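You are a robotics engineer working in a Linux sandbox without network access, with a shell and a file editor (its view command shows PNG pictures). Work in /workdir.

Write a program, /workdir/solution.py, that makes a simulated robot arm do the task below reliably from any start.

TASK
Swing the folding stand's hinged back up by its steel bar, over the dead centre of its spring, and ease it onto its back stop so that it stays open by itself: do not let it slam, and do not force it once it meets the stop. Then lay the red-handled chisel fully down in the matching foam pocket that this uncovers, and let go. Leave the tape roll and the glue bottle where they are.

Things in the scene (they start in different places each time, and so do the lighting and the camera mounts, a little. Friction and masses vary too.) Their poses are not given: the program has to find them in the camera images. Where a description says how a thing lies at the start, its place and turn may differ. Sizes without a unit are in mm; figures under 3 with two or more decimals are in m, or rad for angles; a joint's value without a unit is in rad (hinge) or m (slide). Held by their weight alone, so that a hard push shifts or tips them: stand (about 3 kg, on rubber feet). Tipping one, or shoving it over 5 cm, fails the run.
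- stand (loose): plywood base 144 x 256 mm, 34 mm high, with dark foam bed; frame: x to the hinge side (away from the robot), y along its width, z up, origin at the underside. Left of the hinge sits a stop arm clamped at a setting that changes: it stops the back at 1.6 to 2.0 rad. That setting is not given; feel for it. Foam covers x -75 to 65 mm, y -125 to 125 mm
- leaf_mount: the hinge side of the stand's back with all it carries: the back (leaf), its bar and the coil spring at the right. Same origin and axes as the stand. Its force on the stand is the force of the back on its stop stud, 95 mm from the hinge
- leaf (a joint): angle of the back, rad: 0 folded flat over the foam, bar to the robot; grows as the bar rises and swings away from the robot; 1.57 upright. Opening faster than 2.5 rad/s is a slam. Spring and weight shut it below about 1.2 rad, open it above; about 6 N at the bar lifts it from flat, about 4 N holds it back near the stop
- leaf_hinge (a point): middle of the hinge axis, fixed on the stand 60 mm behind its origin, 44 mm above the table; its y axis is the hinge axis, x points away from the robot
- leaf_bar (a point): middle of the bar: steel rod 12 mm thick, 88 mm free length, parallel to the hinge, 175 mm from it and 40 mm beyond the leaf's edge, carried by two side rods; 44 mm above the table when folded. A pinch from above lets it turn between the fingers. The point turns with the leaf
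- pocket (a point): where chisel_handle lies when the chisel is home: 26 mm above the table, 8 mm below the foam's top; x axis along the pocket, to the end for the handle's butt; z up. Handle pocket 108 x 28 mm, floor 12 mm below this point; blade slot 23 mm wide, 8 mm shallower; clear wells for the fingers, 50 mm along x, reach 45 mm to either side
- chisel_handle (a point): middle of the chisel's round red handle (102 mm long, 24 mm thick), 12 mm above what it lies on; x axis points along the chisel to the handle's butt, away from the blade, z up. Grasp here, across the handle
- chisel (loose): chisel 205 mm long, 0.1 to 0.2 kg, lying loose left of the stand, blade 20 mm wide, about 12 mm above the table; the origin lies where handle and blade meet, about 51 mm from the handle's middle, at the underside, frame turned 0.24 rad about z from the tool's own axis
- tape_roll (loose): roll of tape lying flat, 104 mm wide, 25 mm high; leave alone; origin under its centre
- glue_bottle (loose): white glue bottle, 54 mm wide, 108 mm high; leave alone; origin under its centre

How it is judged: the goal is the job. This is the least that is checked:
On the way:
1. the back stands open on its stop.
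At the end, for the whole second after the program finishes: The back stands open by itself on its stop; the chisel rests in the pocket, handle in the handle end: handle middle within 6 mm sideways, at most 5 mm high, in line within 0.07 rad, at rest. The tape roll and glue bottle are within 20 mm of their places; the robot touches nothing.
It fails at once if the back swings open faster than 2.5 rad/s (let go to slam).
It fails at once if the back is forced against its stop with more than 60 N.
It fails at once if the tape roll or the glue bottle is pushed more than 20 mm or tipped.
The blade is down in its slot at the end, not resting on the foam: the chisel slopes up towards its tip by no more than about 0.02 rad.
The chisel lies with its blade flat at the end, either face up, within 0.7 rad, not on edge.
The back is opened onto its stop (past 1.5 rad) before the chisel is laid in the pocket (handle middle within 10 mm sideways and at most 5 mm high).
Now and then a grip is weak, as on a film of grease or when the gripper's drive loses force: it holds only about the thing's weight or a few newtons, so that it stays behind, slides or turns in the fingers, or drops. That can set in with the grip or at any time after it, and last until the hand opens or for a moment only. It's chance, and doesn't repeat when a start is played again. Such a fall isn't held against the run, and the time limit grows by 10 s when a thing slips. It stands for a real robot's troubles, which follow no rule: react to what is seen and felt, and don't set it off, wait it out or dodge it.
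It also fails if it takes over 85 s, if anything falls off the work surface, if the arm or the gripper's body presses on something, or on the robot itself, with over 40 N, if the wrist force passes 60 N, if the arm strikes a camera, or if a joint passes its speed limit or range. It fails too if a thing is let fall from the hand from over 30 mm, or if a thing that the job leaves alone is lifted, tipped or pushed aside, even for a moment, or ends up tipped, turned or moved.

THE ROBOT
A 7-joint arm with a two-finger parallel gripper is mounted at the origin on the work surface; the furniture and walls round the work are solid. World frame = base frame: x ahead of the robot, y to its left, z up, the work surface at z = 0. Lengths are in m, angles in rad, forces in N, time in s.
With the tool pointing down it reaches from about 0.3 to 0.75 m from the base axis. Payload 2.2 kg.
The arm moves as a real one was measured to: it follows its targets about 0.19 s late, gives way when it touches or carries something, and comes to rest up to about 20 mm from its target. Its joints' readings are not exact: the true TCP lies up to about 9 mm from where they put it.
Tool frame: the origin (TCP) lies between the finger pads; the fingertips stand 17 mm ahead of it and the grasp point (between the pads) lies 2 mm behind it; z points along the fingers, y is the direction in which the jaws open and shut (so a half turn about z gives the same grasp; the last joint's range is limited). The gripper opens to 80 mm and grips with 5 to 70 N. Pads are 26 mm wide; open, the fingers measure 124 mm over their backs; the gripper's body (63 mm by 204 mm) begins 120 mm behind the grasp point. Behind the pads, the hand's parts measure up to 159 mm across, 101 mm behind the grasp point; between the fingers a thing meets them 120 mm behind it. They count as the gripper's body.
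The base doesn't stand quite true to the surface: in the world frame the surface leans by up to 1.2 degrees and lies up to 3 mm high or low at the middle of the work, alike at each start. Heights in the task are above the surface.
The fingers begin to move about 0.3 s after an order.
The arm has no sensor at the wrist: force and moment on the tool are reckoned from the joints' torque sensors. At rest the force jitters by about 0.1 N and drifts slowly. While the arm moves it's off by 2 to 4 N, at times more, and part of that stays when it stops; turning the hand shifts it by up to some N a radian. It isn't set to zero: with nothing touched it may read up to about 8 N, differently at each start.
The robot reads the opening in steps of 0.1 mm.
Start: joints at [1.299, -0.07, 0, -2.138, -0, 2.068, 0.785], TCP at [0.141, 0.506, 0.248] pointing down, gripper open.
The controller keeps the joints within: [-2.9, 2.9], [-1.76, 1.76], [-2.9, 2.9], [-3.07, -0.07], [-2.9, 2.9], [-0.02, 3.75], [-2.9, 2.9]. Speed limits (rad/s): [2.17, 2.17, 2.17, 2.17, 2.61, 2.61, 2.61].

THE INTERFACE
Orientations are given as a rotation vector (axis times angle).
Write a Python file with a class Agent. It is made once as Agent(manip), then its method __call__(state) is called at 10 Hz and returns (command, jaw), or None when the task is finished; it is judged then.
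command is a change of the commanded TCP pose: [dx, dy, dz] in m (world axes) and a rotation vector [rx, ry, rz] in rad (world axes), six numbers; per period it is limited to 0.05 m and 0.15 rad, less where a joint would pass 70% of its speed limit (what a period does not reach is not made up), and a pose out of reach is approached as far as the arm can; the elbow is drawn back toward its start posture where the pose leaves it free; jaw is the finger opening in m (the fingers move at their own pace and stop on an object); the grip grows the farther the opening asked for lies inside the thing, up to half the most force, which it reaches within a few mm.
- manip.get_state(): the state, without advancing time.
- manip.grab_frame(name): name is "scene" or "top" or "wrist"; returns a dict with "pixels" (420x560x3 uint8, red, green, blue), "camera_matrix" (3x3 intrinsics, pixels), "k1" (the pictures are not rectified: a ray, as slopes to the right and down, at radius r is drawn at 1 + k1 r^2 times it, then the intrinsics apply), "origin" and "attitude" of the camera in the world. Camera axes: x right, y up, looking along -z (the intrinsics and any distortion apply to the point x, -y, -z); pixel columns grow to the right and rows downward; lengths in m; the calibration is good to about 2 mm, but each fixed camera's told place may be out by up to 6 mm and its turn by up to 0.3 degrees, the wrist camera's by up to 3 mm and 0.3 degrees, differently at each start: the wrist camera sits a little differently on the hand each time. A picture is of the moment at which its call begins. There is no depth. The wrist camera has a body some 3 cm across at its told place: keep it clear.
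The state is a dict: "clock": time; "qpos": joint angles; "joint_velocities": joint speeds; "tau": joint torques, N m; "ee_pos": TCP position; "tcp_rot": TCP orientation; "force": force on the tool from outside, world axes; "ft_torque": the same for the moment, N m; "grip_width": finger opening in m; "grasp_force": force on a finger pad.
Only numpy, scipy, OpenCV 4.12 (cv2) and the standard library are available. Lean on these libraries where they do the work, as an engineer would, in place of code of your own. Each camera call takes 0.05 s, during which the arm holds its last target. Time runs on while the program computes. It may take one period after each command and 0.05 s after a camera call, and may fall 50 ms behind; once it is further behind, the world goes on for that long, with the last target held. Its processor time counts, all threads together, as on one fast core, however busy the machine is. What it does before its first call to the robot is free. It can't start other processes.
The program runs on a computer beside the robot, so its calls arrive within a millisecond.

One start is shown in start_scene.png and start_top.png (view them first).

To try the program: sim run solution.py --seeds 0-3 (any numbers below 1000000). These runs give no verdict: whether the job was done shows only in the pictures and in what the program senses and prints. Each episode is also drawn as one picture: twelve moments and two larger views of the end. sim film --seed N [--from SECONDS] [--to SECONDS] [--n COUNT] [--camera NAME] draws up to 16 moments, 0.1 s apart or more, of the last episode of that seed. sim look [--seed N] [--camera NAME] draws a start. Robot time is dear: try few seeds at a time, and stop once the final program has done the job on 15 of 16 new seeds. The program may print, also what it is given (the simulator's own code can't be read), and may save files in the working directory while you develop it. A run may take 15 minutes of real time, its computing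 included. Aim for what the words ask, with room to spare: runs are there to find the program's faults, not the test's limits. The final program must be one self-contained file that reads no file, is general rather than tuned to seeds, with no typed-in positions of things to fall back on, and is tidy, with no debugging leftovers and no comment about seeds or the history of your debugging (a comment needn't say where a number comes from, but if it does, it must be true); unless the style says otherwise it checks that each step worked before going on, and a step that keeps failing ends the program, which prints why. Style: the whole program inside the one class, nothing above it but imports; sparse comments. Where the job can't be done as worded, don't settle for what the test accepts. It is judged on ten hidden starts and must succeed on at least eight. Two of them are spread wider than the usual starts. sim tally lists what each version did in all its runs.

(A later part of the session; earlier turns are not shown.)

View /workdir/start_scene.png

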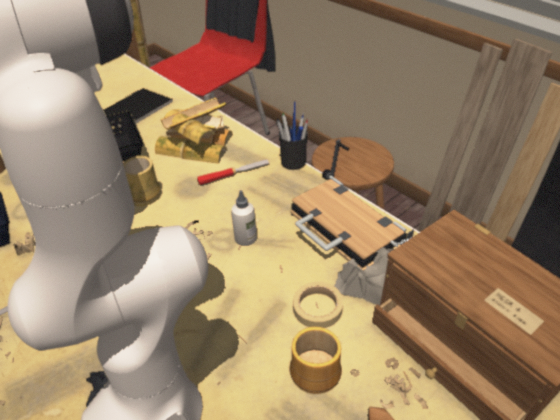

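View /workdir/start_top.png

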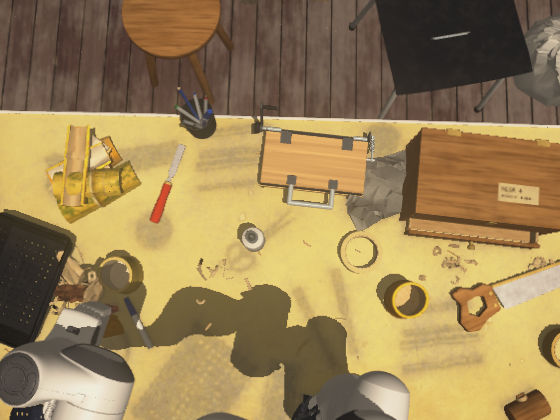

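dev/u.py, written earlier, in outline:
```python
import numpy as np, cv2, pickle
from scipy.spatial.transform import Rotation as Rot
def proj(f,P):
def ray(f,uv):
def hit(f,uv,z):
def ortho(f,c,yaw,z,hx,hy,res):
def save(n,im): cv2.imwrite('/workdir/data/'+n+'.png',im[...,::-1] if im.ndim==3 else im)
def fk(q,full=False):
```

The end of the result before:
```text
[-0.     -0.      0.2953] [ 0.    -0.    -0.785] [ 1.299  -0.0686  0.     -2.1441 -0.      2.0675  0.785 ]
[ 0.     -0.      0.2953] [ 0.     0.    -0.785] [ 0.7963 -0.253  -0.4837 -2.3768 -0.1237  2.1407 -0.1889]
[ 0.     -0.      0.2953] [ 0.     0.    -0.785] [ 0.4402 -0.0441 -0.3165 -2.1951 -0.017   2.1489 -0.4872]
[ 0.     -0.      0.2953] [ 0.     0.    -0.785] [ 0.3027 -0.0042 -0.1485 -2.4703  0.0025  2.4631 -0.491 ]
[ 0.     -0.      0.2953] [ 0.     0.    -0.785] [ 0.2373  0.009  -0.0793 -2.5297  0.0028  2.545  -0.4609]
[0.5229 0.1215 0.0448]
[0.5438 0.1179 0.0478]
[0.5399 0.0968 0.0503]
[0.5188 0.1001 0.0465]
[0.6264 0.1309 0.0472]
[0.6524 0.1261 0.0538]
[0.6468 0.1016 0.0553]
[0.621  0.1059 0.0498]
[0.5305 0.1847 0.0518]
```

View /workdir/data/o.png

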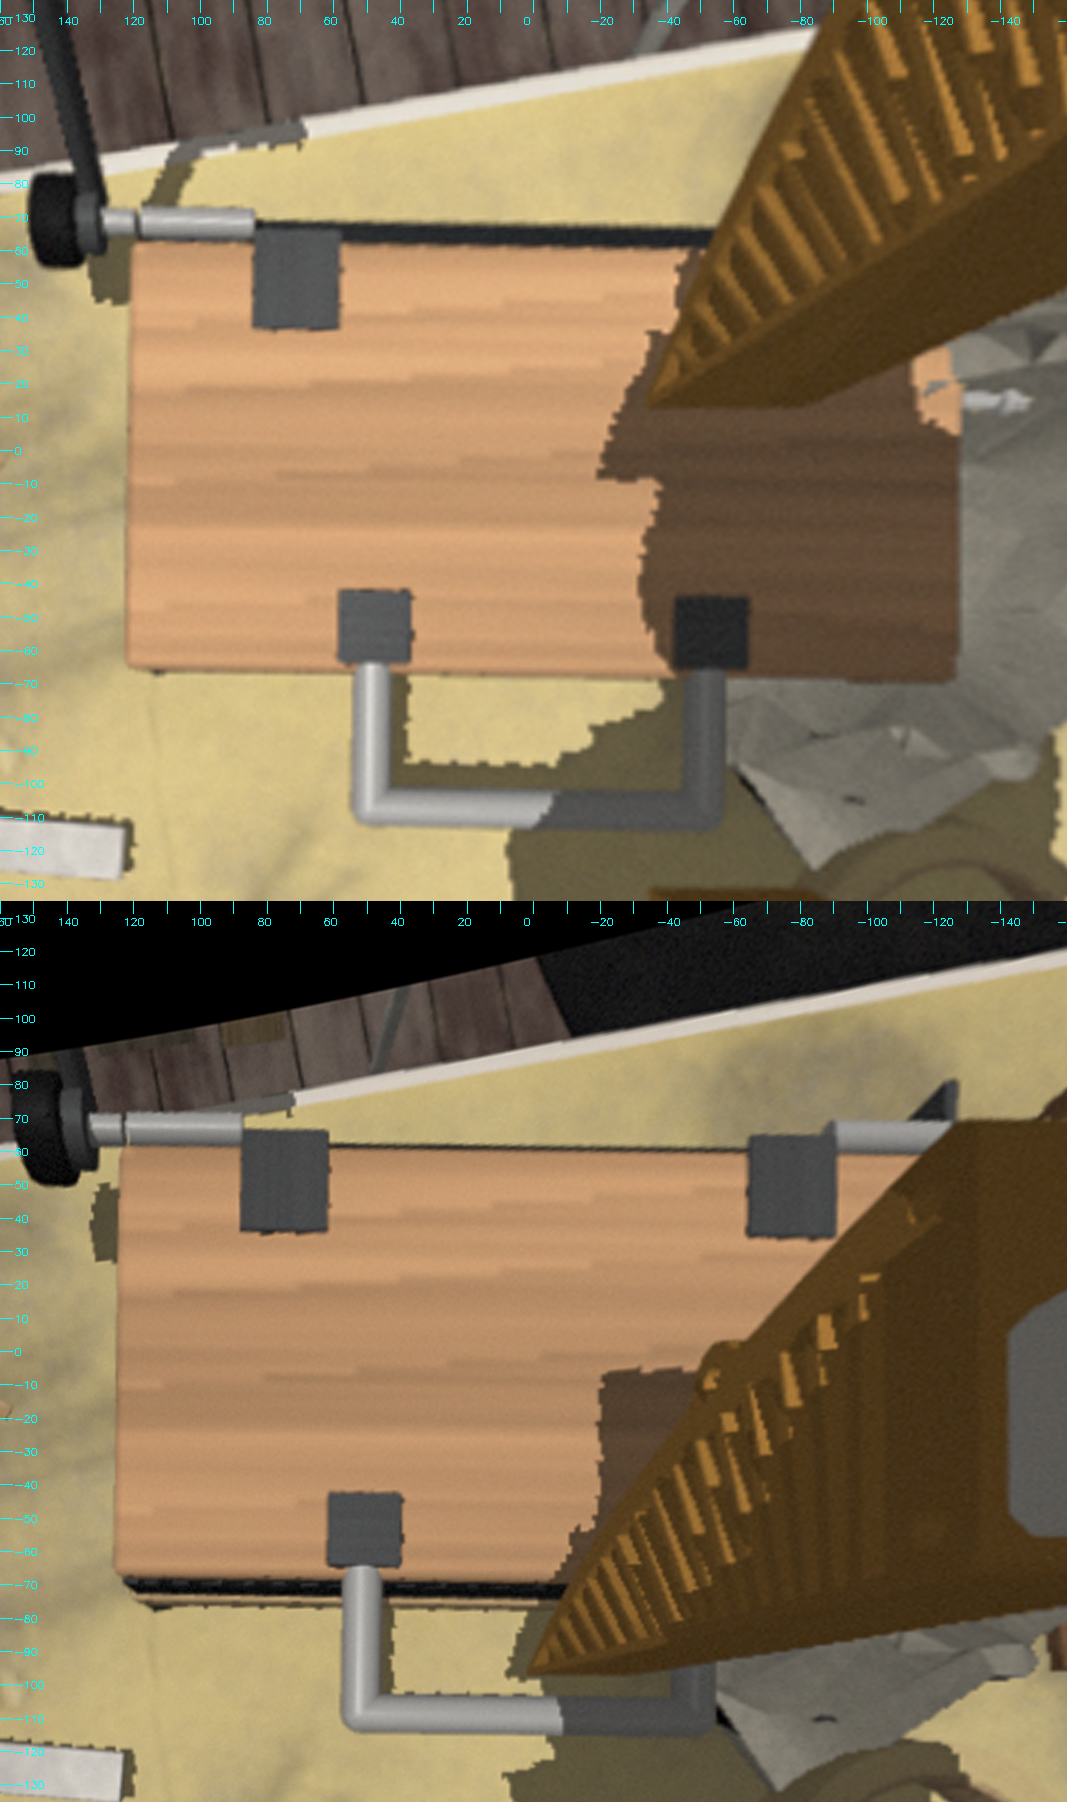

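```bash
cd /workdir; cat > dev/p2.py <<'E'
import numpy as np, pickle, cv2
from scipy.spatial.transform import Rotation as Rot
class Agent:
    def __init__(s, m):
        s.m=m; s.log=[]; s.fr=[]; s.g=s.run(); s.jaw=0.08; s.k=0.25; s.tag=''
    def __call__(s, st):
        s.st=st; s.p=st['ee_pos']; s.R=Rot.from_rotvec(st['tcp_rot'])
        try:
            c=next(s.g)
        except StopIteration:
            pickle.dump((s.log,s.fr),open('/workdir/data/p2.pkl','wb')); return None
        s.log.append(dict(st,cp=s.cp.copy(),cR=s.cR.as_rotvec(),ref=s.rp.copy(),rR=s.rR.as_rotvec(),jaw=s.jaw,tag=s.tag))
        return c,s.jaw
    def snap(s,tag,names=('wrist',)):
        for n in names:
            st=s.m.get_state(); f=s.m.grab_frame(n); f['st']=st; f['tag']=tag; f['name']=n; s.fr.append(f)
    def step(s,p,R):
        s.h=s.h[1:]+[(s.rp,s.rR)]
        w=[.15,.3,.4,.15]
        e=sum(a*np.r_[h[0]-s.p,(h[1]*s.R.inv()).as_rotvec()] for a,h in zip(w,s.h))
        s.b=np.clip(s.b+s.k*np.clip(e,-s.lim*.4,s.lim*.4),-s.lim,s.lim)
        s.rp,s.rR=p,R
        u=s.b+s.k*1.2*np.clip(e,-s.lim*.4,s.lim*.4)
        tp=p+u[:3]; tR=Rot.from_rotvec(u[3:])*R
        c=np.r_[tp-s.cp,(tR*s.cR.inv()).as_rotvec()]
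        s.cp,s.cR=tp,tR
        return c
    def move(s,p,R,T):
        p=np.array(p,float);p0,R0=s.rp,s.rR; w=(R*R0.inv()).as_rotvec(); n=int(T*10)
        for i in range(1,n+1):
            a=(1-np.cos(np.pi*i/n))/2
            yield s.step(p0+(p-p0)*a,Rot.from_rotvec(w*a)*R0)
    def wait(s,n):
        for i in range(n): yield s.step(s.rp,s.rR)
    def down(s,psi): return Rot.from_euler('z',psi)*Rot.from_euler('x',np.pi)
    def run(s):
        s.cp=s.p.copy(); s.cR=s.R; s.rp=s.p.copy(); s.rR=s.R; s.b=np.zeros(6); s.h=[(s.p,s.R)]*4
        s.lim=np.array([.02]*3+[.05]*3)
        yaw=-0.172; ex=np.array([np.cos(yaw),np.sin(yaw),0]); ez=np.array([0,0,1.]); ey=np.cross(ez,ex); bar=np.array([0.4685,0.0697,0.046])
        R=s.down(yaw+np.pi/2); s.jaw=0.036
        yield from s.move(bar+[0,0,0.12],R,2.5)
        yield from s.move(bar+[0,0,0.05],R,1.0)
        yield from s.wait(8)
        s.snap('pre')
        s.tag='down'
        yield from s.move(bar,R,1.2)
        yield from s.wait(6)
        s.k=0; s.jaw=0.0; s.tag='close'
        yield from s.wait(10)
        s.snap('grip',('wrist','scene'))
        H=s.p+0.175*ex; off=s.rp-s.p
        arc=lambda t:H+off+0.175*(-np.cos(t)*ex+np.sin(t)*ez)
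        n=45
        for i in range(1,n+1):
            t=1.48*(1-np.cos(np.pi*i/n))/2; s.tag='arc%.2f'%t
            yield s.step(arc(t),R)
        yield from s.wait(8)
        s.snap('up',('wrist','scene'))
        s.tag='open'
        for w in np.linspace(0.01,0.08,20):
            s.jaw=w; yield s.step(s.rp,R)
        yield from s.wait(6)
        s.snap('open',('wrist','scene'))
        p0=s.rp.copy()
        for i in range(1,31):
            s.tag='ride'
            yield s.step(p0+ex*0.002*i-ez*0.0004*i,R)
            if i%6==0: s.snap('ride')
        yield from s.wait(8)
        s.snap('end',('wrist','scene','top'))
        s.k=0.25; s.tag='lift'
        yield from s.move(s.rp+[0,0,0.06],R,1.0)
        C=H-0.06*ex; C[2]=0
        yield from s.move(C-0.04*ex+[0,0,0.27],R,1.5)
        yield from s.wait(6)
        s.snap('pk1',('wrist','scene','top'))
        R2=Rot.from_rotvec(-0.35*ey)*R
        yield from s.move(C-0.06*ex+[0,0,0.13],R2,1.5)
        yield from s.wait(12)
        s.snap('pk2',('wrist','scene'))
        yield from s.move(C-0.045*ex-0.05*ey+[0,0,0.085],R2,1.0)
        yield from s.wait(12)
        s.snap('pk3',('wrist','scene'))
        yield from s.move(C-0.08*ex+[0,0,0.2],R,1.0)
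        yield from s.move([0.5076,0.357,0.16],s.down(1.3),2.0)
        yield from s.wait(8)
        s.snap('ch',('wrist','top','scene'))
E
sim run dev/p2.py --seeds 0; cd dev; python3 -c "
from u import *
np.set_printoptions(precision=1,suppress=True,linewidth=200)
log,fr=pickle.load(open('../data/p2.pkl','rb'))
for l in log[20:215]: print('%.2f'%l['clock'],l['tag'],l['ee_pos']*1e3,(l['ee_pos']-l['ref'])*1e3,(l['cp']-l['ref'])*1e3,(Rot.from_rotvec(l['tcp_rot'])*Rot.from_rotvec(l['rR']).inv()).as_rotvec()*1e3,l['force'],'%.1f %.1f'%(l['grip_width']*1e3,l['grasp_force']))
print([(f['tag'],f['name']) for f in fr])
im=[f['pixels'] for f in fr]
while len(im)%4: im.append(im[0]*0)
save('w',np.vstack([np.hstack(im[i:i+4]) for i in range(0,12,4)]))
save('w2',np.vstack([np.hstack(im[i:i+4]) for i in range(12,len(im),4)]))
"
```

View /workdir/data/w.png

View /workdir/data/w2.png

```text
seed 0: ran (33.15 s)
  peaks (forces smoothed over 0.04 s; joint_speed as a share of its limit): {'wrist_N': 8.24, 'joint_speed': 0.52}
seed 0 drawn, picture: /workdir/pics/film_3_0.png
1 run
2.00  [406.9 135.7 180.1] [-41.3  39.2   9.2] [14.2 -8.1 -3.6] [25.1 -6.3 -5.3] [ 0.3  3.5 -6.4] 36.0 0.0
2.10  [423.  115.7 176.2] [-34.   30.8   7.4] [16.1 -6.6 -3.7] [ 14.6 -10.1  -0.4] [ 0.6  2.6 -5.8] 36.0 0.0
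2.20  [437.3  99.1 172.9] [-26.   22.6   5.7] [16.6 -5.1 -3.7] [  5.5 -10.3   2.3] [ 0.3  4.  -4.9] 36.0 0.0
2.30  [449.7  86.4 170.1] [-17.5  15.    3.8] [16.5 -4.1 -3.6] [-0.2 -7.4  3.5] [ 0.8  4.2 -5. ] 36.0 0.0
2.40  [459.9  77.2 167.6] [-8.6  7.5  1.6] [15.6 -3.2 -3.3] [-4.  -3.6  4.3] [ 1.1  3.5 -6. ] 36.0 0.0
2.50  [467.6  70.3 165.2] [-0.9  0.6  0.9] [14.1 -2.  -2.5] [-6.6  0.1  4.4] [ 2.1  2.3 -6.7] 36.0 0.0
2.60  [472.3  65.9 163.3] [ 3.8 -3.8  4. ] [12.3 -0.4 -1.5] [-8.9  2.9  4.1] [ 2.4  2.8 -5.4] 36.0 0.0
2.70  [473.9  65.  162. ] [ 5.4 -4.7 10.5] [10.6  0.7 -1. ] [-10.    4.2   4.1] [ 1.8  2.7 -5.5] 36.0 0.0
2.80  [474.2  66.6 161. ] [ 5.7 -3.1 19.1] [ 9.2  0.9 -1.9] [-9.3  3.8  4.3] [ 1.3  2.6 -5.1] 36.0 0.0
2.90  [474.8  69.  158.8] [ 6.3 -0.7 27.8] [ 7.4  0.4 -4.2] [-7.   1.5  4.2] [ 2.1  2.9 -4.2] 36.0 0.0
3.00  [474.5  70.8 152.9] [ 6.   1.1 32.7] [ 6.  -0.4 -6.8] [-3.7 -0.9  3.9] [ 2.   3.6 -4.8] 36.0 0.0
3.10  [473.1  71.3 142.8] [ 4.6  1.6 32.4] [ 5.3 -1.  -8.6] [-1.  -1.6  3.2] [ 2.   3.3 -4.4] 36.0 0.0
3.20  [471.1  70.8 129.9] [ 2.6  1.1 27.3] [ 5.2 -1.1 -9.1] [ 0.2 -0.4  2.3] [ 0.7  3.  -4.7] 36.0 0.0
3.30  [469.2  69.8 116.6] [ 0.7  0.1 18.9] [ 5.6 -0.8 -8.4] [-0.3  1.7  1.5] [ 0.3  3.4 -6.1] 36.0 0.0
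3.40  [468.1  68.9 104.8] [-0.4 -0.8  8.8] [ 6.  -0.4 -6.8] [-2.   3.7  1.1] [-0.2  3.4 -4.8] 36.0 0.0
3.50  [467.9  68.6  96.2] [-0.6 -1.1  0.2] [ 6.2 -0.  -4.9] [-4.1  5.   1. ] [ 0.1  4.5 -4.8] 36.0 0.0
3.60  [468.4  68.7  91.3] [-0.1 -1.  -4.7] [ 6.1  0.2 -2.9] [-5.6  5.2  1.1] [ 0.7  3.2 -6.3] 36.0 0.0
3.70  [468.7  69.   90. ] [ 0.2 -0.7 -6. ] [ 5.9  0.3 -1.3] [-5.6  4.6  1.2] [ 0.8  3.  -6.2] 36.0 0.0
3.80  [469.2  69.1  90.1] [ 0.7 -0.6 -5.9] [5.6 0.4 0.1] [-5.   3.3  1. ] [ 0.9  2.8 -5.9] 36.0 0.0
3.90  [469.3  68.9  90.1] [ 0.8 -0.8 -5.9] [5.4 0.7 1.6] [-4.6  3.   0.4] [ 0.9  2.5 -5.8] 36.0 0.0
4.00  [469.4  68.8  90.3] [ 0.9 -0.9 -5.7] [5.1 0.9 2.9] [-3.9  2.5 -0.1] [ 0.3  3.3 -5.5] 36.0 0.0
4.10  [469.8  69.   91.2] [ 1.3 -0.7 -4.8] [4.7 1.  3.8] [-2.6  0.9 -0.3] [ 0.7  3.6 -5.5] 36.0 0.0
4.20  [470.4  69.5  92.5] [ 1.9 -0.2 -3.5] [4.  1.  4.3] [-1.  -1.6 -0.2] [ 1.   4.1 -5.2] 36.0 0.0
4.30 down [471.1  69.9  93.8] [ 2.6  0.2 -1.3] [3.2 0.8 4.5] [ 0.6 -4.3 -0.1] [ 2.3  3.2 -6.3] 36.0 0.0
4.45 down [471.8  70.4  95.3] [3.3 0.7 2.7] [2.2 0.5 4.1] [ 2.3 -7.1 -0. ] [ 1.1  2.9 -6.7] 36.0 0.0
4.55 down [471.9  70.4  95.6] [3.4 0.7 6.9] [1.3 0.3 3.7] [ 2.7 -7.6 -0.1] [ 1.3  2.8 -5.6] 36.0 0.0
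4.65 down [471.8  70.5  95.5] [ 3.3  0.8 12. ] [0.5 0.1 2.7] [ 2.8 -7.4 -0. ] [ 1.   2.6 -5.7] 36.0 0.0
4.75 down [470.6  70.4  94.6] [ 2.1  0.7 17.2] [ 0.3 -0.1  0.8] [ 2.7 -5.2  0. ] [ 1.4  2.5 -5.4] 36.0 0.0
4.85 down [467.9  70.   92.5] [-0.6  0.3 21.5] [ 1.3 -0.1 -1.7] [ 2.1 -0.1  0. ] [ 1.3  2.5 -5. ] 36.0 0.0
4.95 down [465.8  69.9  88.5] [-2.7  0.2 24. ] [ 2.6 -0.1 -4. ] [ 2.5  2.7 -0. ] [ 1.   3.6 -5.6] 36.0 0.0
5.05 down [465.  70.  82.] [-3.5  0.3 23.5] [ 3.7 -0.1 -6. ] [3.3 2.5 0. ] [ 1.7  3.  -4.1] 36.0 0.0
5.15 down [465.1  70.   73.7] [-3.4  0.3 20.3] [ 4.5 -0.2 -7. ] [3.2 1.6 0.2] [-0.2  2.4 -4.2] 36.0 0.0
5.25 down [465.7  69.9  64.7] [-2.8  0.2 15.3] [ 5.  -0.3 -6.9] [2.1 1.5 0.4] [ 0.9  2.  -5.1] 36.0 0.0
5.35 down [466.   69.7  56. ] [-2.5  0.   9.2] [ 5.6 -0.2 -6. ] [0.5 2.1 0.6] [ 0.9  3.8 -4.6] 36.0 0.0
5.45 down [465.9  69.4  48.9] [-2.6 -0.3  2.9] [ 6.2 -0.  -4.5] [-0.9  3.1  0.7] [ 1.2  2.3 -4.5] 36.0 0.0
5.55 down [465.9  69.2  44.2] [-2.6 -0.5 -1.8] [ 6.9  0.2 -3. ] [-1.8  3.7  0.6] [ 1.6  3.4 -5.2] 36.0 0.0
5.65 down [466.   69.1  42.1] [-2.5 -0.6 -3.9] [ 7.5  0.4 -1.7] [-1.9  3.5  0.5] [ 0.5  3.1 -5.4] 36.0 0.0
5.75 down [466.4  69.2  42.1] [-2.1 -0.5 -3.9] [ 7.9  0.5 -0.9] [-1.   2.6  0.1] [ 1.4  2.9 -4.7] 36.0 0.0
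5.85 down [467.3  69.4  42.7] [-1.2 -0.3 -3.3] [ 7.9  0.5 -0.3] [ 0.1  1.2 -0.3] [ 1.3  3.9 -5.4] 36.0 0.0
5.95 down [468.4  69.7  43.3] [-0.1 -0.  -2.7] [7.6 0.4 0.2] [ 1.1 -0.5 -0.5] [ 1.9  2.6 -5.5] 36.0 0.0
6.05 down [469.2  70.   43.7] [ 0.7  0.3 -2.3] [7.2 0.3 0.7] [ 2.1 -1.7 -0.6] [ 1.1  3.5 -5.3] 36.0 0.0
6.15 close [469.6  70.2  44. ] [ 1.1  0.5 -2. ] [ 7.4  0.3 -0. ] [ 2.9 -2.3 -0.6] [ 1.5  4.  -5.8] 36.0 0.0
6.25 close [469.7  70.4  44. ] [ 1.2  0.7 -2. ] [ 7.4  0.3 -0. ] [ 3.5 -2.3 -0.6] [ 1.7  3.6 -6. ] 36.0 0.0
6.35 close [469.6  70.6  43.9] [ 1.1  0.9 -2.1] [ 7.4  0.3 -0. ] [ 4.2 -2.1 -0.7] [ 1.9  4.  -5.9] 36.0 0.0
6.45 close [469.6  70.7  43.9] [ 1.1  1.  -2.1] [ 7.4  0.3 -0. ] [ 4.8 -1.9 -0.8] [ 1.8  3.8 -5.7] 36.0 0.0
6.55 close [469.6  70.8  43.8] [ 1.1  1.1 -2.2] [ 7.4  0.3 -0. ] [ 5.4 -1.7 -1. ] [ 1.7  3.6 -5.5] 29.8 0.0
6.65 close [469.5  70.8  43.8] [ 1.   1.1 -2.2] [ 7.4  0.3 -0. ] [ 6.  -1.6 -1.2] [ 1.7  3.8 -5.5] 20.3 0.0
6.75 close [467.3  71.4  43. ] [-1.2  1.7 -3. ] [ 7.4  0.3 -0. ] [6.1 4.5 0.1] [-7.   4.   0.8] 10.4 4.7
6.85 close [466.9  71.5  43.1] [-1.6  1.8 -2.9] [ 7.4  0.3 -0. ] [6.6 5.4 0.1] [-4.4  2.5 -2.9] 8.7 35.0
6.95 close [466.9  71.5  43. ] [-1.6  1.8 -3. ] [ 7.4  0.3 -0. ] [ 7.1  5.6 -0.3] [-4.8  3.5 -1.9] 8.7 35.0
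7.05 close [466.9  71.5  43. ] [-1.6  1.8 -3. ] [ 7.4  0.3 -0. ] [ 7.6  5.7 -0.6] [-4.9  3.4 -1.7] 8.7 35.0
7.15 arc0.00 [466.9  71.5  43. ] [-1.6  1.8 -3.3] [ 7.4  0.3 -0. ] [ 8.1  5.8 -0.9] [-4.9  3.5 -1.4] 8.7 35.0
7.35 arc0.01 [466.9  71.5  43. ] [-1.6  1.8 -4.3] [ 7.4  0.3 -0. ] [ 8.9  5.9 -1.4] [-4.5  3.5 -1.5] 8.7 35.0
7.45 arc0.02 [466.9  71.5  43. ] [-1.7  1.8 -5.8] [ 7.4  0.3 -0. ] [ 9.1  5.9 -1.6] [-4.3  3.1 -2. ] 8.7 35.0
7.55 arc0.03 [466.9  71.5  43. ] [-1.7  1.8 -8. ] [ 7.4  0.3 -0. ] [ 9.5  5.9 -1.8] [-4.1  3.4 -2.4] 8.7 35.0
7.65 arc0.04 [466.9  71.5  43.1] [ -1.8   1.8 -10.7] [ 7.4  0.3 -0. ] [ 9.9  5.9 -2. ] [-3.8  3.4 -3.4] 8.7 35.0
7.75 arc0.06 [466.9  71.5  43.2] [ -1.9   1.9 -14. ] [ 7.4  0.3 -0. ] [10.3  5.9 -2.3] [-3.   3.7 -5.2] 8.7 35.0
7.85 arc0.09 [466.9  71.5  43.2] [ -2.2   1.9 -17.9] [ 7.4  0.3 -0. ] [10.7  6.  -2.5] [-1.9  3.8 -7.2] 8.7 35.0
7.95 arc0.11 [466.9  71.5  43.3] [ -2.7   2.  -22.3] [ 7.4  0.3 -0. ] [11.1  6.1 -2.8] [-0.8  3.9 -9.7] 8.7 35.0
8.05 arc0.14 [466.9  71.5  43.5] [ -3.3   2.1 -27.2] [ 7.4  0.3 -0. ] [11.5  6.2 -3. ] [  0.4   4.2 -11.7] 8.7 35.0
8.15 arc0.17 [466.9  71.5  44.5] [ -4.1   2.2 -31.7] [ 7.4  0.3 -0. ] [12.   6.9 -3.4] [  0.2   3.7 -11.5] 8.7 35.0
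8.25 arc0.21 [467.   71.4  47.2] [ -5.2   2.4 -34.9] [ 7.4  0.3 -0. ] [12.5  9.1 -3.5] [ -1.2   2.  -10.8] 8.7 35.0
8.35 arc0.24 [467.2  71.3  51.5] [ -6.4   2.5 -37. ] [ 7.4  0.3 -0. ] [13.  11.4 -3.2] [ -0.8   1.5 -10.6] 8.7 35.0
8.45 arc0.28 [467.6  71.2  56.8] [ -7.8   2.7 -38.3] [ 7.4  0.3 -0. ] [13.6 13.4 -2.8] [ -0.8   3.1 -10.7] 8.7 35.0
8.55 arc0.33 [468.2  71.   62.7] [ -9.4   2.8 -39.4] [ 7.4  0.3 -0. ] [14.3 15.  -2.4] [ -1.1   3.7 -11.1] 8.7 35.0
8.65 arc0.37 [469.   70.7  69. ] [-11.2   3.  -40.3] [ 7.4  0.3 -0. ] [14.9 16.6 -2.2] [ -1.6   2.3 -10.7] 8.7 35.0
8.75 arc0.42 [470.1  70.4  75.5] [-13.1   3.3 -41.1] [ 7.4  0.3 -0. ] [15.3 18.4 -2.1] [ -0.8   3.3 -11.8] 8.7 35.0
8.85 arc0.46 [471.5  70.   82.4] [-15.1   3.5 -41.7] [ 7.4  0.3 -0. ] [15.7 20.1 -2.2] [ -2.2   3.  -10.3] 8.7 35.0
8.95 arc0.51 [473.3  69.6  89.6] [-17.3   3.7 -42.1] [ 7.4  0.3 -0. ] [16.1 21.9 -2.5] [ -4.1   1.1 -10.2] 8.7 35.0
9.05 arc0.56 [475.5  69.1  97.1] [-19.5   4.  -42. ] [ 7.4  0.3 -0. ] [16.3 23.4 -3. ] [ -4.3   1.5 -11.2] 8.7 35.0
9.15 arc0.61 [478.1  68.5 104.8] [-21.7   4.2 -41.7] [ 7.4  0.3 -0. ] [16.5 24.9 -3.8] [-3.   3.2 -9.3] 8.7 35.0
9.25 arc0.66 [481.1  67.8 112.7] [-23.9   4.4 -41. ] [ 7.4  0.3 -0. ] [16.7 26.2 -4.9] [-4.   1.9 -8.4] 8.7 35.0
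9.35 arc0.71 [484.6  66.9 120.7] [-26.    4.6 -39.9] [ 7.4  0.3 -0. ] [16.7 27.3 -6.3] [-2.6  2.5 -9.3] 8.7 35.0
9.45 arc0.77 [488.6  66.  128.8] [-28.    4.7 -38.5] [ 7.4  0.3 -0. ] [16.6 28.1 -7.9] [-5.4  1.7 -7.9] 8.7 35.0
9.55 arc0.82 [493.1  65.  136.8] [-29.9   4.8 -36.8] [ 7.4  0.3 -0. ] [16.5 28.6 -9.4] [-5.9  1.7 -7.2] 8.7 35.0
9.65 arc0.87 [498.2  63.9 144.8] [-31.4   4.8 -34.7] [ 7.4  0.3 -0. ] [ 16.7  28.6 -10.1] [-6.2  0.  -6.1] 8.7 35.0
9.75 arc0.92 [504.   62.7 153.2] [-32.3   4.8 -31.9] [ 7.4  0.3 -0. ] [ 17.1  26.  -10.4] [-4.1  0.5 -7.5] 8.7 35.0
9.85 arc0.97 [510.9  61.2 162.1] [-32.4   4.5 -28.2] [ 7.4  0.3 -0. ] [ 17.9  19.3 -10.7] [-2.4  1.7 -6.1] 8.7 35.0
9.95 arc1.02 [518.6  59.6 170.7] [-31.7   4.1 -24.2] [ 7.4  0.3 -0. ] [ 18.5  11.  -10.9] [-1.9  0.4 -7.7] 8.7 35.0
10.05 arc1.06 [526.1  58.1 178. ] [-31.2   3.8 -21.1] [ 7.4  0.3 -0. ] [ 18.8   5.9 -11.2] [-2.9  3.1 -6.2] 8.7 35.0
10.15 arc1.11 [533.1  56.6 184.1] [-31.2   3.5 -18.6] [ 7.4  0.3 -0. ] [ 18.7   4.1 -11.2] [-1.1  1.8 -4.8] 8.7 35.0
10.25 arc1.15 [540.2  55.1 189.6] [-30.9   3.2 -16.4] [ 7.4  0.3 -0. ] [ 18.3   2.5 -11.3] [-2.3  0.9 -5.4] 8.7 35.0
10.35 arc1.20 [547.3  53.6 194.6] [-30.4   2.9 -14.2] [ 7.4  0.3 -0. ] [ 17.8   1.7 -11.3] [-3.3  0.3 -4.1] 8.7 35.0
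10.45 arc1.24 [554.7  52.1 199.4] [-29.4   2.5 -11.8] [ 7.4  0.3 -0. ] [ 17.3  -0.1 -11.3] [-2.4  2.4 -4.9] 8.7 35.0
10.55 arc1.27 [562.1  50.6 203.7] [-28.1   2.   -9.6] [ 7.4  0.3 -0. ] [ 16.7  -2.1 -11.3] [-2.8  1.1 -3.1] 8.7 35.0
10.65 arc1.31 [569.7  49.1 207.1] [-26.3   1.5  -7.9] [ 7.4  0.3 -0. ] [ 15.9  -4.5 -11.5] [-0.8  0.1 -4. ] 8.7 35.0
10.75 arc1.34 [577.   47.6 209.9] [-24.3   0.9  -6.4] [ 7.4  0.3 -0. ] [ 15.2  -6.7 -11.9] [-2.4  0.9 -2.9] 8.7 35.0
10.85 arc1.37 [584.1  46.1 212.2] [-22.    0.3  -5.2] [ 7.4  0.3 -0. ] [ 14.4  -8.8 -12.1] [-1.5  1.5 -1.9] 8.7 35.0
10.95 arc1.39 [590.8  44.8 214.1] [-19.7  -0.3  -4.1] [ 7.4  0.3 -0. ] [ 13.6 -10.7 -12.3] [ 0.1  0.8 -4.9] 8.7 35.0
11.05 arc1.42 [597.1  43.5 215.6] [-17.3  -0.8  -3.3] [ 7.4  0.3 -0. ] [ 12.9 -12.3 -12.4] [-0.2  0.1 -3.3] 8.7 35.0
11.15 arc1.44 [602.8  42.4 216.8] [-14.8  -1.4  -2.6] [ 7.4  0.3 -0. ] [ 12.3 -13.8 -12.6] [-1.1 -0.  -4. ] 8.7 35.0
11.25 arc1.45 [608.   41.3 217.6] [-12.4  -2.   -2.1] [ 7.4  0.3 -0. ] [ 11.7 -14.9 -12.7] [-1.3 -0.2 -3.2] 8.7 35.0
11.35 arc1.46 [612.7  40.4 218.3] [-9.8 -2.5 -1.7] [ 7.4  0.3 -0. ] [ 11.3 -16.1 -12.9] [-1.3  0.9 -4. ] 8.7 35.0
11.45 arc1.47 [616.7  39.6 218.7] [-7.4 -3.1 -1.4] [ 7.4  0.3 -0. ] [ 10.9 -16.9 -13. ] [ 0.7  0.  -4.2] 8.7 35.0
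11.55 arc1.48 [620.   38.9 219. ] [-4.9 -3.6 -1.2] [ 7.4  0.3 -0. ] [ 10.7 -17.5 -13.1] [ 0.7  0.8 -3.4] 8.7 35.0
11.65 arc1.48 [622.7  38.4 219.2] [-2.6 -4.1 -1.1] [ 7.4  0.3 -0. ] [ 10.5 -17.9 -13.3] [ 0.6  0.2 -2.8] 8.7 35.0
11.75 arc1.48 [624.8  38.  219.3] [-0.5 -4.5 -1. ] [ 7.4  0.3 -0. ] [ 10.5 -18.4 -13.4] [ 1.4 -0.7 -3. ] 8.7 35.0
11.85 arc1.48 [626.2  37.7 219.4] [ 0.9 -4.8 -0.9] [ 7.4  0.3 -0. ] [ 10.6 -18.5 -13.6] [ 1.8 -0.6 -3.7] 8.7 35.0
11.95 arc1.48 [626.9  37.6 219.4] [ 1.6 -4.9 -0.8] [ 7.4  0.3 -0. ] [ 10.8 -18.5 -13.7] [ 2.8 -0.2 -3.7] 8.7 35.0
12.05 arc1.48 [627.2  37.5 219.5] [ 1.9 -4.9 -0.8] [ 7.4  0.3 -0. ] [ 11.  -18.3 -13.7] [ 2.2 -0.6 -4.2] 8.7 35.0
12.15 arc1.48 [627.2  37.5 219.5] [ 2.  -5.  -0.8] [ 7.4  0.3 -0. ] [ 11.  -18.1 -13.5] [ 2.4 -0.6 -4.1] 8.7 35.0
12.25 arc1.48 [627.3  37.5 219.5] [ 2.  -5.  -0.8] [ 7.4  0.3 -0. ] [ 11.  -18.  -13.3] [ 2.3 -0.4 -4.1] 8.7 35.0
12.35 arc1.48 [627.3  37.5 219.5] [ 2.  -5.  -0.8] [ 7.4  0.3 -0. ] [ 11.1 -18.  -13.1] [ 2.1 -0.3 -4. ] 8.7 35.0
12.45 arc1.48 [627.3  37.5 219.5] [ 2.  -5.  -0.8] [ 7.4  0.3 -0. ] [ 11.1 -18.  -12.9] [ 2.1 -0.3 -4.1] 8.7 35.0
12.55 open [627.3  37.5 219.5] [ 2.  -5.  -0.8] [ 7.4  0.3 -0. ] [ 11.1 -18.  -12.8] [ 2.3 -0.3 -4. ] 8.7 35.0
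12.75 open [627.3  37.5 219.5] [ 2.  -5.  -0.8] [ 7.4  0.3 -0. ] [ 11.2 -18.  -12.5] [ 2.3 -0.2 -4. ] 8.7 35.0
12.85 open [627.3  37.5 219.5] [ 2.  -5.  -0.8] [ 7.4  0.3 -0. ] [ 11.2 -18.  -12.4] [ 2.4 -0.2 -3.9] 8.7 35.0
12.95 open [627.3  37.5 219.5] [ 2.  -5.  -0.8] [ 7.4  0.3 -0. ] [ 11.2 -18.  -12.3] [ 2.4 -0.3 -4. ] 8.7 35.0
13.05 open [627.6  37.6 219.2] [ 2.3 -4.8 -1.1] [ 7.4  0.3 -0. ] [ 11.2 -17.8 -11.9] [ 3.9 -0.2 -5.1] 10.0 5.6
13.15 open [628.1  38.4 218.5] [ 2.8 -4.1 -1.8] [ 7.4  0.3 -0. ] [ 11.4 -17.3 -10.7] [ 4.2  1.  -4.9] 13.1 1.0
13.25 open [629.   39.7 218.5] [ 3.7 -2.8 -1.7] [ 7.4  0.3 -0. ] [ 11.8 -18.1  -8.8] [ 2.8  0.2 -5.6] 16.7 1.0
13.35 open [629.4  40.2 218.6] [ 4.1 -2.3 -1.7] [ 7.4  0.3 -0. ] [ 12.1 -18.4  -8. ] [ 2.  -0.5 -4.9] 20.4 1.1
13.45 open [629.6  40.1 218.5] [ 4.4 -2.4 -1.7] [ 7.4  0.3 -0. ] [ 12.2 -18.6  -8.3] [ 1.4  0.4 -4.9] 24.0 1.1
13.55 open [629.8  40.1 218.5] [ 4.5 -2.4 -1.8] [ 7.4  0.3 -0. ] [ 12.4 -18.6  -8.3] [ 1.4  0.6 -5.1] 27.7 1.1
13.65 open [629.9  40.  218.4] [ 4.6 -2.4 -1.8] [ 7.4  0.3 -0. ] [ 12.6 -18.6  -8.4] [ 1.6 -0.1 -5.3] 31.4 1.2
13.75 open [629.9  40.  218.4] [ 4.6 -2.4 -1.9] [ 7.4  0.3 -0. ] [ 12.7 -18.5  -8.5] [ 2.1  0.  -5.3] 35.1 1.2
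13.85 open [629.9  40.  218.3] [ 4.7 -2.5 -2. ] [ 7.4  0.3 -0. ] [ 12.9 -18.4  -8.5] [ 2.1  0.2 -5.1] 38.7 1.2
13.95 open [630.   40.  218.2] [ 4.7 -2.5 -2.1] [ 7.4  0.3 -0. ] [ 13.  -18.2  -8.6] [ 1.6  0.4 -5.1] 42.5 1.2
14.05 open [630.  40. 218.] [ 4.7 -2.5 -2.2] [ 7.4  0.3 -0. ] [ 13.2 -18.1  -8.6] [ 1.8  0.8 -5.2] 46.2 1.3
14.15 open [630.   40.  217.9] [ 4.7 -2.5 -2.4] [ 7.4  0.3 -0. ] [ 13.3 -17.9  -8.7] [ 1.9  0.9 -5.4] 49.9 1.3
14.25 open [630.   40.  217.7] [ 4.7 -2.5 -2.5] [ 7.4  0.3 -0. ] [ 13.4 -17.6  -8.7] [ 1.9  0.8 -5.2] 53.5 1.3
14.35 open [630.   40.  217.6] [ 4.7 -2.5 -2.7] [ 7.4  0.3 -0. ] [ 13.5 -17.3  -8.7] [ 2.   0.7 -5.4] 57.2 1.3
14.45 open [630.   40.  217.4] [ 4.7 -2.5 -2.9] [ 7.4  0.3 -0. ] [ 13.6 -17.   -8.8] [ 2.1  0.3 -5.4] 60.9 1.4
14.55 open [629.9  40.  217.2] [ 4.7 -2.5 -3.1] [ 7.4  0.3 -0. ] [ 13.7 -16.7  -8.8] [ 1.9  0.1 -5.5] 64.6 1.4
14.65 open [629.9  40.  216.9] [ 4.6 -2.5 -3.3] [ 7.4  0.3 -0. ] [ 13.8 -16.4  -8.8] [ 2.4  0.  -6.2] 68.3 1.4
14.75 open [629.9  40.  216.7] [ 4.6 -2.5 -3.6] [ 7.4  0.3 -0. ] [ 13.9 -16.   -8.8] [ 2.4  0.2 -6.4] 71.9 1.4
14.85 open [629.8  40.  216.5] [ 4.5 -2.5 -3.8] [ 7.4  0.3 -0. ] [ 14.  -15.6  -8.8] [ 2.8  0.1 -6.4] 75.6 1.4
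14.95 open [629.8  40.  216.2] [ 4.5 -2.5 -4.1] [ 7.4  0.3 -0. ] [ 14.1 -15.2  -8.9] [ 3.   0.2 -6.6] 79.3 1.4
15.05 open [629.8  40.  216.1] [ 4.6 -2.5 -4.2] [ 7.4  0.3 -0. ] [ 14.2 -15.1  -8.9] [ 2.9  0.1 -6.3] 79.9 1.4
15.15 open [629.9  40.  216.1] [ 4.6 -2.5 -4.2] [ 7.4  0.3 -0. ] [ 14.3 -15.1  -8.9] [ 2.6  0.1 -6.3] 80.0 1.4
15.25 ride [629.9  40.  216.1] [ 2.6 -2.2 -3.8] [ 7.4  0.3 -0. ] [ 14.3 -15.1  -8.9] [ 2.7  0.1 -6.2] 80.0 1.4
15.45 ride [629.9  39.9 216.1] [ 0.6 -1.8 -3.4] [ 7.4  0.3 -0. ] [ 14.3 -15.1  -8.8] [ 2.6  0.1 -6.3] 80.0 1.4
15.55 ride [630.3  39.9 216.1] [-0.9 -1.6 -3. ] [ 7.4  0.3 -0. ] [ 14.3 -15.4  -8.9] [ 2.3 -0.5 -6.8] 80.0 1.4
15.65 ride [631.5  39.6 215.8] [-1.6 -1.5 -2.9] [ 7.4  0.3 -0. ] [ 14.2 -16.   -9.3] [ 4.5  0.3 -7. ] 80.0 1.4
15.75 ride [633.3  39.3 215.4] [-1.8 -1.5 -2.9] [ 7.4  0.3 -0. ] [ 14.1 -16.9  -9.9] [ 4.8  1.1 -6.4] 80.0 1.4
15.85 ride [635.5  38.9 214.9] [-1.6 -1.5 -3. ] [ 7.4  0.3 -0. ] [ 14.  -18.  -10.6] [ 2.4  0.8 -6.4] 80.0 1.5
15.95 ride [637.8  38.5 214.4] [-1.3 -1.6 -3.1] [ 7.4  0.3 -0. ] [ 13.8 -19.1 -11.3] [ 3.1  2.3 -6.5] 80.0 1.5
16.10 ride [641.1  37.9 213.5] [ 0.  -1.8 -3.6] [ 7.4  0.3 -0. ] [ 13.5 -20.7 -12.3] [ 3.6  1.7 -6.4] 80.0 1.5
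16.20 ride [643.   37.5 213. ] [-0.  -1.8 -3.7] [ 7.4  0.3 -0. ] [ 13.2 -21.6 -12.8] [ 3.8  0.6 -6.7] 80.0 1.5
16.30 ride [645.   37.2 212.4] [-0.  -1.9 -3.8] [ 7.4  0.3 -0. ] [ 13.  -22.5 -13.3] [ 3.1  0.6 -6.3] 80.0 1.5
16.40 ride [647.   36.8 211.8] [ 0.1 -1.9 -4. ] [ 7.4  0.3 -0. ] [ 12.8 -23.5 -13.9] [ 2.3  0.3 -6.7] 80.0 1.5
16.50 ride [649.2  36.4 211.2] [ 0.3 -1.9 -4.3] [ 7.4  0.3 -0. ] [ 12.6 -24.5 -14.5] [ 4.7  1.2 -7.4] 80.0 1.6
16.60 ride [651.4  36.  210.5] [ 0.5 -2.  -4.6] [ 7.4  0.3 -0. ] [ 12.4 -25.5 -15.2] [ 4.2  1.5 -7.1] 80.0 1.6
16.75 ride [654.6  35.4 209.4] [ 1.7 -2.3 -5.3] [ 7.4  0.3 -0. ] [ 12.1 -26.8 -16.1] [ 3.2  1.4 -7.8] 80.0 1.6
16.85 ride [656.4  35.1 208.8] [ 1.6 -2.2 -5.5] [ 7.4  0.3 -0. ] [ 11.9 -27.6 -16.4] [ 3.8  1.  -7.4] 80.0 1.6
16.95 ride [658.1  34.8 208.2] [ 1.3 -2.2 -5.7] [ 7.4  0.3 -0. ] [ 11.7 -27.6 -16.6] [ 4.1 -0.9 -8.3] 80.0 1.6
17.05 ride [659.9  34.4 207.6] [ 1.1 -2.2 -5.9] [ 7.4  0.3 -0. ] [ 11.6 -27.3 -16.6] [ 4.2  0.4 -6.3] 80.0 1.6
17.15 ride [661.8  34.1 207. ] [ 1.  -2.2 -6. ] [ 7.4  0.3 -0. ] [ 11.5 -27.4 -16.4] [ 3.6  0.6 -6.9] 80.0 1.6
17.25 ride [663.8  34.  206.6] [ 1.1 -2.  -6.1] [ 7.4  0.3 -0. ] [ 11.5 -27.5 -16.2] [ 3.3  0.2 -7.7] 80.0 1.6
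17.40 ride [666.4  33.8 206. ] [ 1.8 -1.8 -6.3] [ 7.4  0.3 -0. ] [ 11.4 -27.  -15.8] [ 2.7 -0.3 -6.5] 80.0 0.9
17.50 ride [666.9  34.8 206.8] [ 0.3 -0.5 -5.1] [ 7.4  0.3 -0. ] [ 11.9 -24.7 -14.3] [ 1.4 -0.9 -6.8] 80.0 0.5
17.60 ride [667.5  36.4 208.2] [-1.1  1.4 -3.3] [ 7.4  0.3 -0. ] [ 12.7 -23.6 -12.1] [ 0.3  1.7 -7.8] 80.0 0.2
17.70 ride [668.2  37.7 209.2] [-2.4  3.1 -1.9] [ 7.4  0.3 -0. ] [ 13.4 -22.3 -10.2] [-0.3  3.1 -6.2] 80.0 0.0
17.80 ride [669.3  38.5 209.6] [-3.3  4.3 -1.1] [ 7.4  0.3 -0. ] [ 13.7 -21.6  -9.1] [-0.4  4.1 -5.2] 80.0 0.0
17.90 ride [670.9  38.6 209.4] [-3.7  4.7 -0.9] [ 7.4  0.3 -0. ] [ 13.6 -21.3  -9. ] [ 0.7  4.2 -6.2] 80.0 0.0
18.05 ride [673.6  38.  208.4] [-2.9  4.4 -1.5] [ 7.4  0.3 -0. ] [ 13.4 -20.9  -9.2] [ 2.4  3.6 -3.6] 80.0 0.0
18.15 ride [675.2  37.6 207.8] [-3.3  4.3 -1.7] [ 7.4  0.3 -0. ] [ 13.3 -20.6  -9.3] [ 2.1  3.7 -4.6] 80.0 0.0
18.25 ride [676.9  37.2 207.4] [-3.6  4.3 -1.7] [ 7.4  0.3 -0. ] [ 13.2 -20.4  -9.4] [ 0.5  2.8 -5.2] 80.0 0.0
18.35 ride [678.7  36.8 207.1] [-3.7  4.3 -1.6] [ 7.4  0.3 -0. ] [ 13.1 -20.4  -9.4] [ 1.2  1.6 -5.5] 80.0 0.0
18.45 ride [680.6  36.5 206.8] [-3.8  4.3 -1.5] [ 7.4  0.3 -0. ] [ 13.  -20.4  -9.4] [ 1.2  1.9 -3.8] 80.0 0.0
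18.55 ride [682.6  36.1 206.4] [-1.8  3.9 -1.9] [ 7.4  0.3 -0. ] [ 12.9 -20.4  -9.4] [ 1.4  2.9 -3.5] 80.0 0.0
18.70 ride [685.4  35.6 205.8] [ 1.   3.5 -2.5] [ 7.4  0.3 -0. ] [ 12.9 -20.3  -9.4] [ 0.8  3.1 -5.1] 80.0 0.0
18.80 ride [686.6  35.5 205.3] [ 2.2  3.3 -3. ] [ 7.4  0.3 -0. ] [ 12.9 -20.2  -9.5] [ 0.5  3.5 -5.2] 80.0 0.0
18.90 ride [687.2  35.5 205. ] [ 2.8  3.3 -3.2] [ 7.4  0.3 -0. ] [ 12.9 -20.   -9.5] [ 1.6  2.6 -5.3] 80.0 0.0
19.00 ride [687.4  35.5 205.1] [ 3.   3.3 -3.2] [ 7.4  0.3 -0. ] [ 13.  -19.9  -9.4] [ 1.5  2.2 -5.3] 80.0 0.0
19.10 ride [687.5  35.6 205.2] [ 3.1  3.4 -3. ] [ 7.4  0.3 -0. ] [ 13.2 -20.   -9.3] [ 2.   2.4 -5.1] 80.0 0.0
19.20 ride [687.6  35.7 205.4] [ 3.2  3.5 -2.9] [ 7.4  0.3 -0. ] [ 13.3 -20.   -9.2] [ 1.7  2.8 -5.2] 80.0 0.0
19.30 ride [687.6  35.7 205.4] [ 3.2  3.5 -2.8] [ 7.4  0.3 -0. ] [ 13.4 -20.   -9.2] [ 1.7  2.9 -5.4] 80.0 0.0
19.40 lift [687.6  35.7 205.4] [ 3.2  3.5 -4.3] [ 5.6 -1.6  1.5] [ 13.5 -20.   -9.2] [ 1.6  2.7 -5.5] 80.0 0.0
19.65 lift [687.5  35.7 205.5] [ 3.1  3.5 -8.6] [ 4.9 -2.5  2.4] [ 13.6 -19.7  -9.2] [ 1.8  3.1 -4.9] 80.0 0.0
19.75 lift [686.2  35.6 206.2] [  1.8   3.4 -14.5] [ 4.8 -3.3  3.4] [ 13.3 -13.8  -7.6] [ 1.4  3.4 -5. ] 80.0 0.0
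19.85 lift [684.9  35.2 208.9] [  0.6   3.  -20.1] [ 5.1 -3.9  4.5] [11.6 -7.  -5.2] [ 0.9  2.8 -5.5] 80.0 0.0
19.95 lift [684.8  34.5 213.9] [  0.4   2.3 -24.4] [ 5.  -4.3  5.8] [ 9.1 -2.9 -3.2] [ 0.5  3.  -4.9] 80.0 0.0
20.05 lift [685.6  34.  220.9] [  1.2   1.8 -26.7] [ 4.5 -4.6  7.1] [ 6.8 -1.2 -1.8] [ 1.2  4.2 -4.7] 80.0 0.0
20.15 lift [686.9  33.7 229.3] [  2.5   1.5 -26.6] [ 3.5 -4.9  8.3] [ 5.1 -0.9 -0.9] [ 1.6  3.4 -4.9] 80.0 0.0
20.25 lift [688.1  33.5 238.6] [  3.7   1.3 -23.9] [ 2.2 -5.1  9.4] [ 4.  -0.9 -0.2] [ 1.4  3.  -6.1] 80.0 0.0
20.35 lift [688.6  33.3 248.2] [  4.2   1.1 -18.6] [ 1.  -5.4 10. ] [ 3.3 -0.9  0.2] [ 0.8  1.7 -5. ] 80.0 0.0
20.45 lift [688.4  33.1 257.4] [  4.    0.9 -10.9] [ 0.  -5.5  9.8] [ 2.8 -1.1  0.4] [ 2.1  3.4 -5.9] 80.0 0.0
20.55 lift [687.7  32.9 265.1] [ 4.9  0.4 -3.2] [-0.6 -5.6  8.8] [ 2.5 -1.5  0.5] [ 2.6  2.6 -5. ] 80.0 0.0
20.65 lift [686.9  32.7 270. ] [ 8.7 -0.6  1.7] [-1.1 -5.7  7.4] [ 2.2 -2.   0.6] [ 2.5  3.1 -5.3] 80.0 0.0
20.75 lift [686.3  32.6 271.8] [15.6 -2.1  3.3] [-2.2 -5.6  6.3] [ 1.8 -1.9  0.7] [ 1.6  3.7 -4.2] 80.0 0.0
20.85 lift [685.8  32.5 271.7] [25.1 -4.1  3.1] [-4.6 -5.2  5.5] [ 1.6 -1.   0.7] [ 2.2  3.4 -4. ] 80.0 0.0
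20.95 lift [682.1  32.6 270.1] [33.6 -6.2  1.4] [-7.1 -4.5  5.6] [1.6 5.2 1.1] [ 2.1  3.7 -5.3] 80.0 0.0
21.05 lift [673.9  33.4 268.4] [39.2 -7.9 -0.4] [-9.1 -3.6  6.2] [ 1.9 16.   2.8] [ 0.7  2.4 -5.3] 80.0 0.0
21.15 lift [663.5  35.3 268.1] [43.4 -8.8 -0.9] [-11.1  -2.9   6.4] [ 3.1 21.4  6.3] [ 2.2  2.8 -4.3] 80.0 0.0
21.25 lift [651.4  38.  269.3] [46.3 -8.9  0.1] [-13.1  -2.4   6. ] [ 4.5 20.1 11.5] [ 2.   2.9 -4.2] 80.0 0.0
21.35 lift [637.1  41.2 271.2] [46.7 -8.3  1.8] [-15.1  -2.2   4.9] [ 4.9 16.3 15.4] [ 2.1  2.  -3.1] 80.0 0.0
21.45 lift [620.7  45.  273. ] [44.  -7.1  3.4] [-17.1  -2.4   3.5] [ 3.9 12.6 15.2] [ 0.   4.6 -5.9] 80.0 0.0
21.55 lift [603.1  48.8 273.8] [38.6 -5.5  4.1] [-18.   -2.9   2.2] [ 2.3 10.  12.6] [ 2.5  3.5 -5. ] 80.0 0.0
21.65 lift [585.3  52.1 273.4] [30.8 -4.   3.6] [-17.3  -3.4   1.4] [0.8 8.7 9.4] [ 1.1  3.9 -4.4] 80.0 0.0
21.75 lift [568.5  54.5 272.3] [21.6 -3.   2.4] [-15.6  -3.7   1.1] [-0.2  7.9  6.5] [ 2.4  6.  -4.5] 80.0 0.0
21.85 lift [554.1  55.9 271. ] [11.7 -2.5  1. ] [-13.1  -3.7   1.2] [-0.8  6.6  4.3] [ 1.7  3.1 -4.3] 80.0 0.0
21.95 lift [542.8  56.6 270.1] [ 2.1 -2.1  0.1] [-10.4  -3.4   1.5] [-1.1  4.6  2.7] [ 0.3  3.9 -5.8] 80.0 0.0
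22.05 lift [535.3  56.9 269.6] [-5.5 -1.8 -0.4] [-8.4 -3.   1.7] [-1.3  1.9  1.6] [ 0.2  3.8 -3.9] 80.0 0.0
22.15 lift [531.4  57.1 269.6] [-9.4 -1.6 -0.4] [-6.4 -2.5  1.8] [-1.2 -0.9  0.9] [ 1.3  3.3 -5.2] 80.0 0.0
[('pre', 'wrist'), ('grip', 'wrist'), ('grip', 'scene'), ('up', 'wrist'), ('up', 'scene'), ('open', 'wrist'), ('open', 'scene'), ('ride', 'wrist'), ('ride', 'wrist'), ('ride', 'wrist'), ('ride', 'wrist'), ('ride', 'wrist'), ('end', 'wrist'), ('end', 'scene'), ('end', 'top'), ('pk1', 'wrist'), ('pk1', 'scene'), ('pk1', 'top'), ('pk2', 'wrist'), ('pk2', 'scene'), ('pk3', 'wrist'), ('pk3', 'scene'), ('ch', 'wrist'), ('ch', 'top'), ('ch', 'scene')]
```

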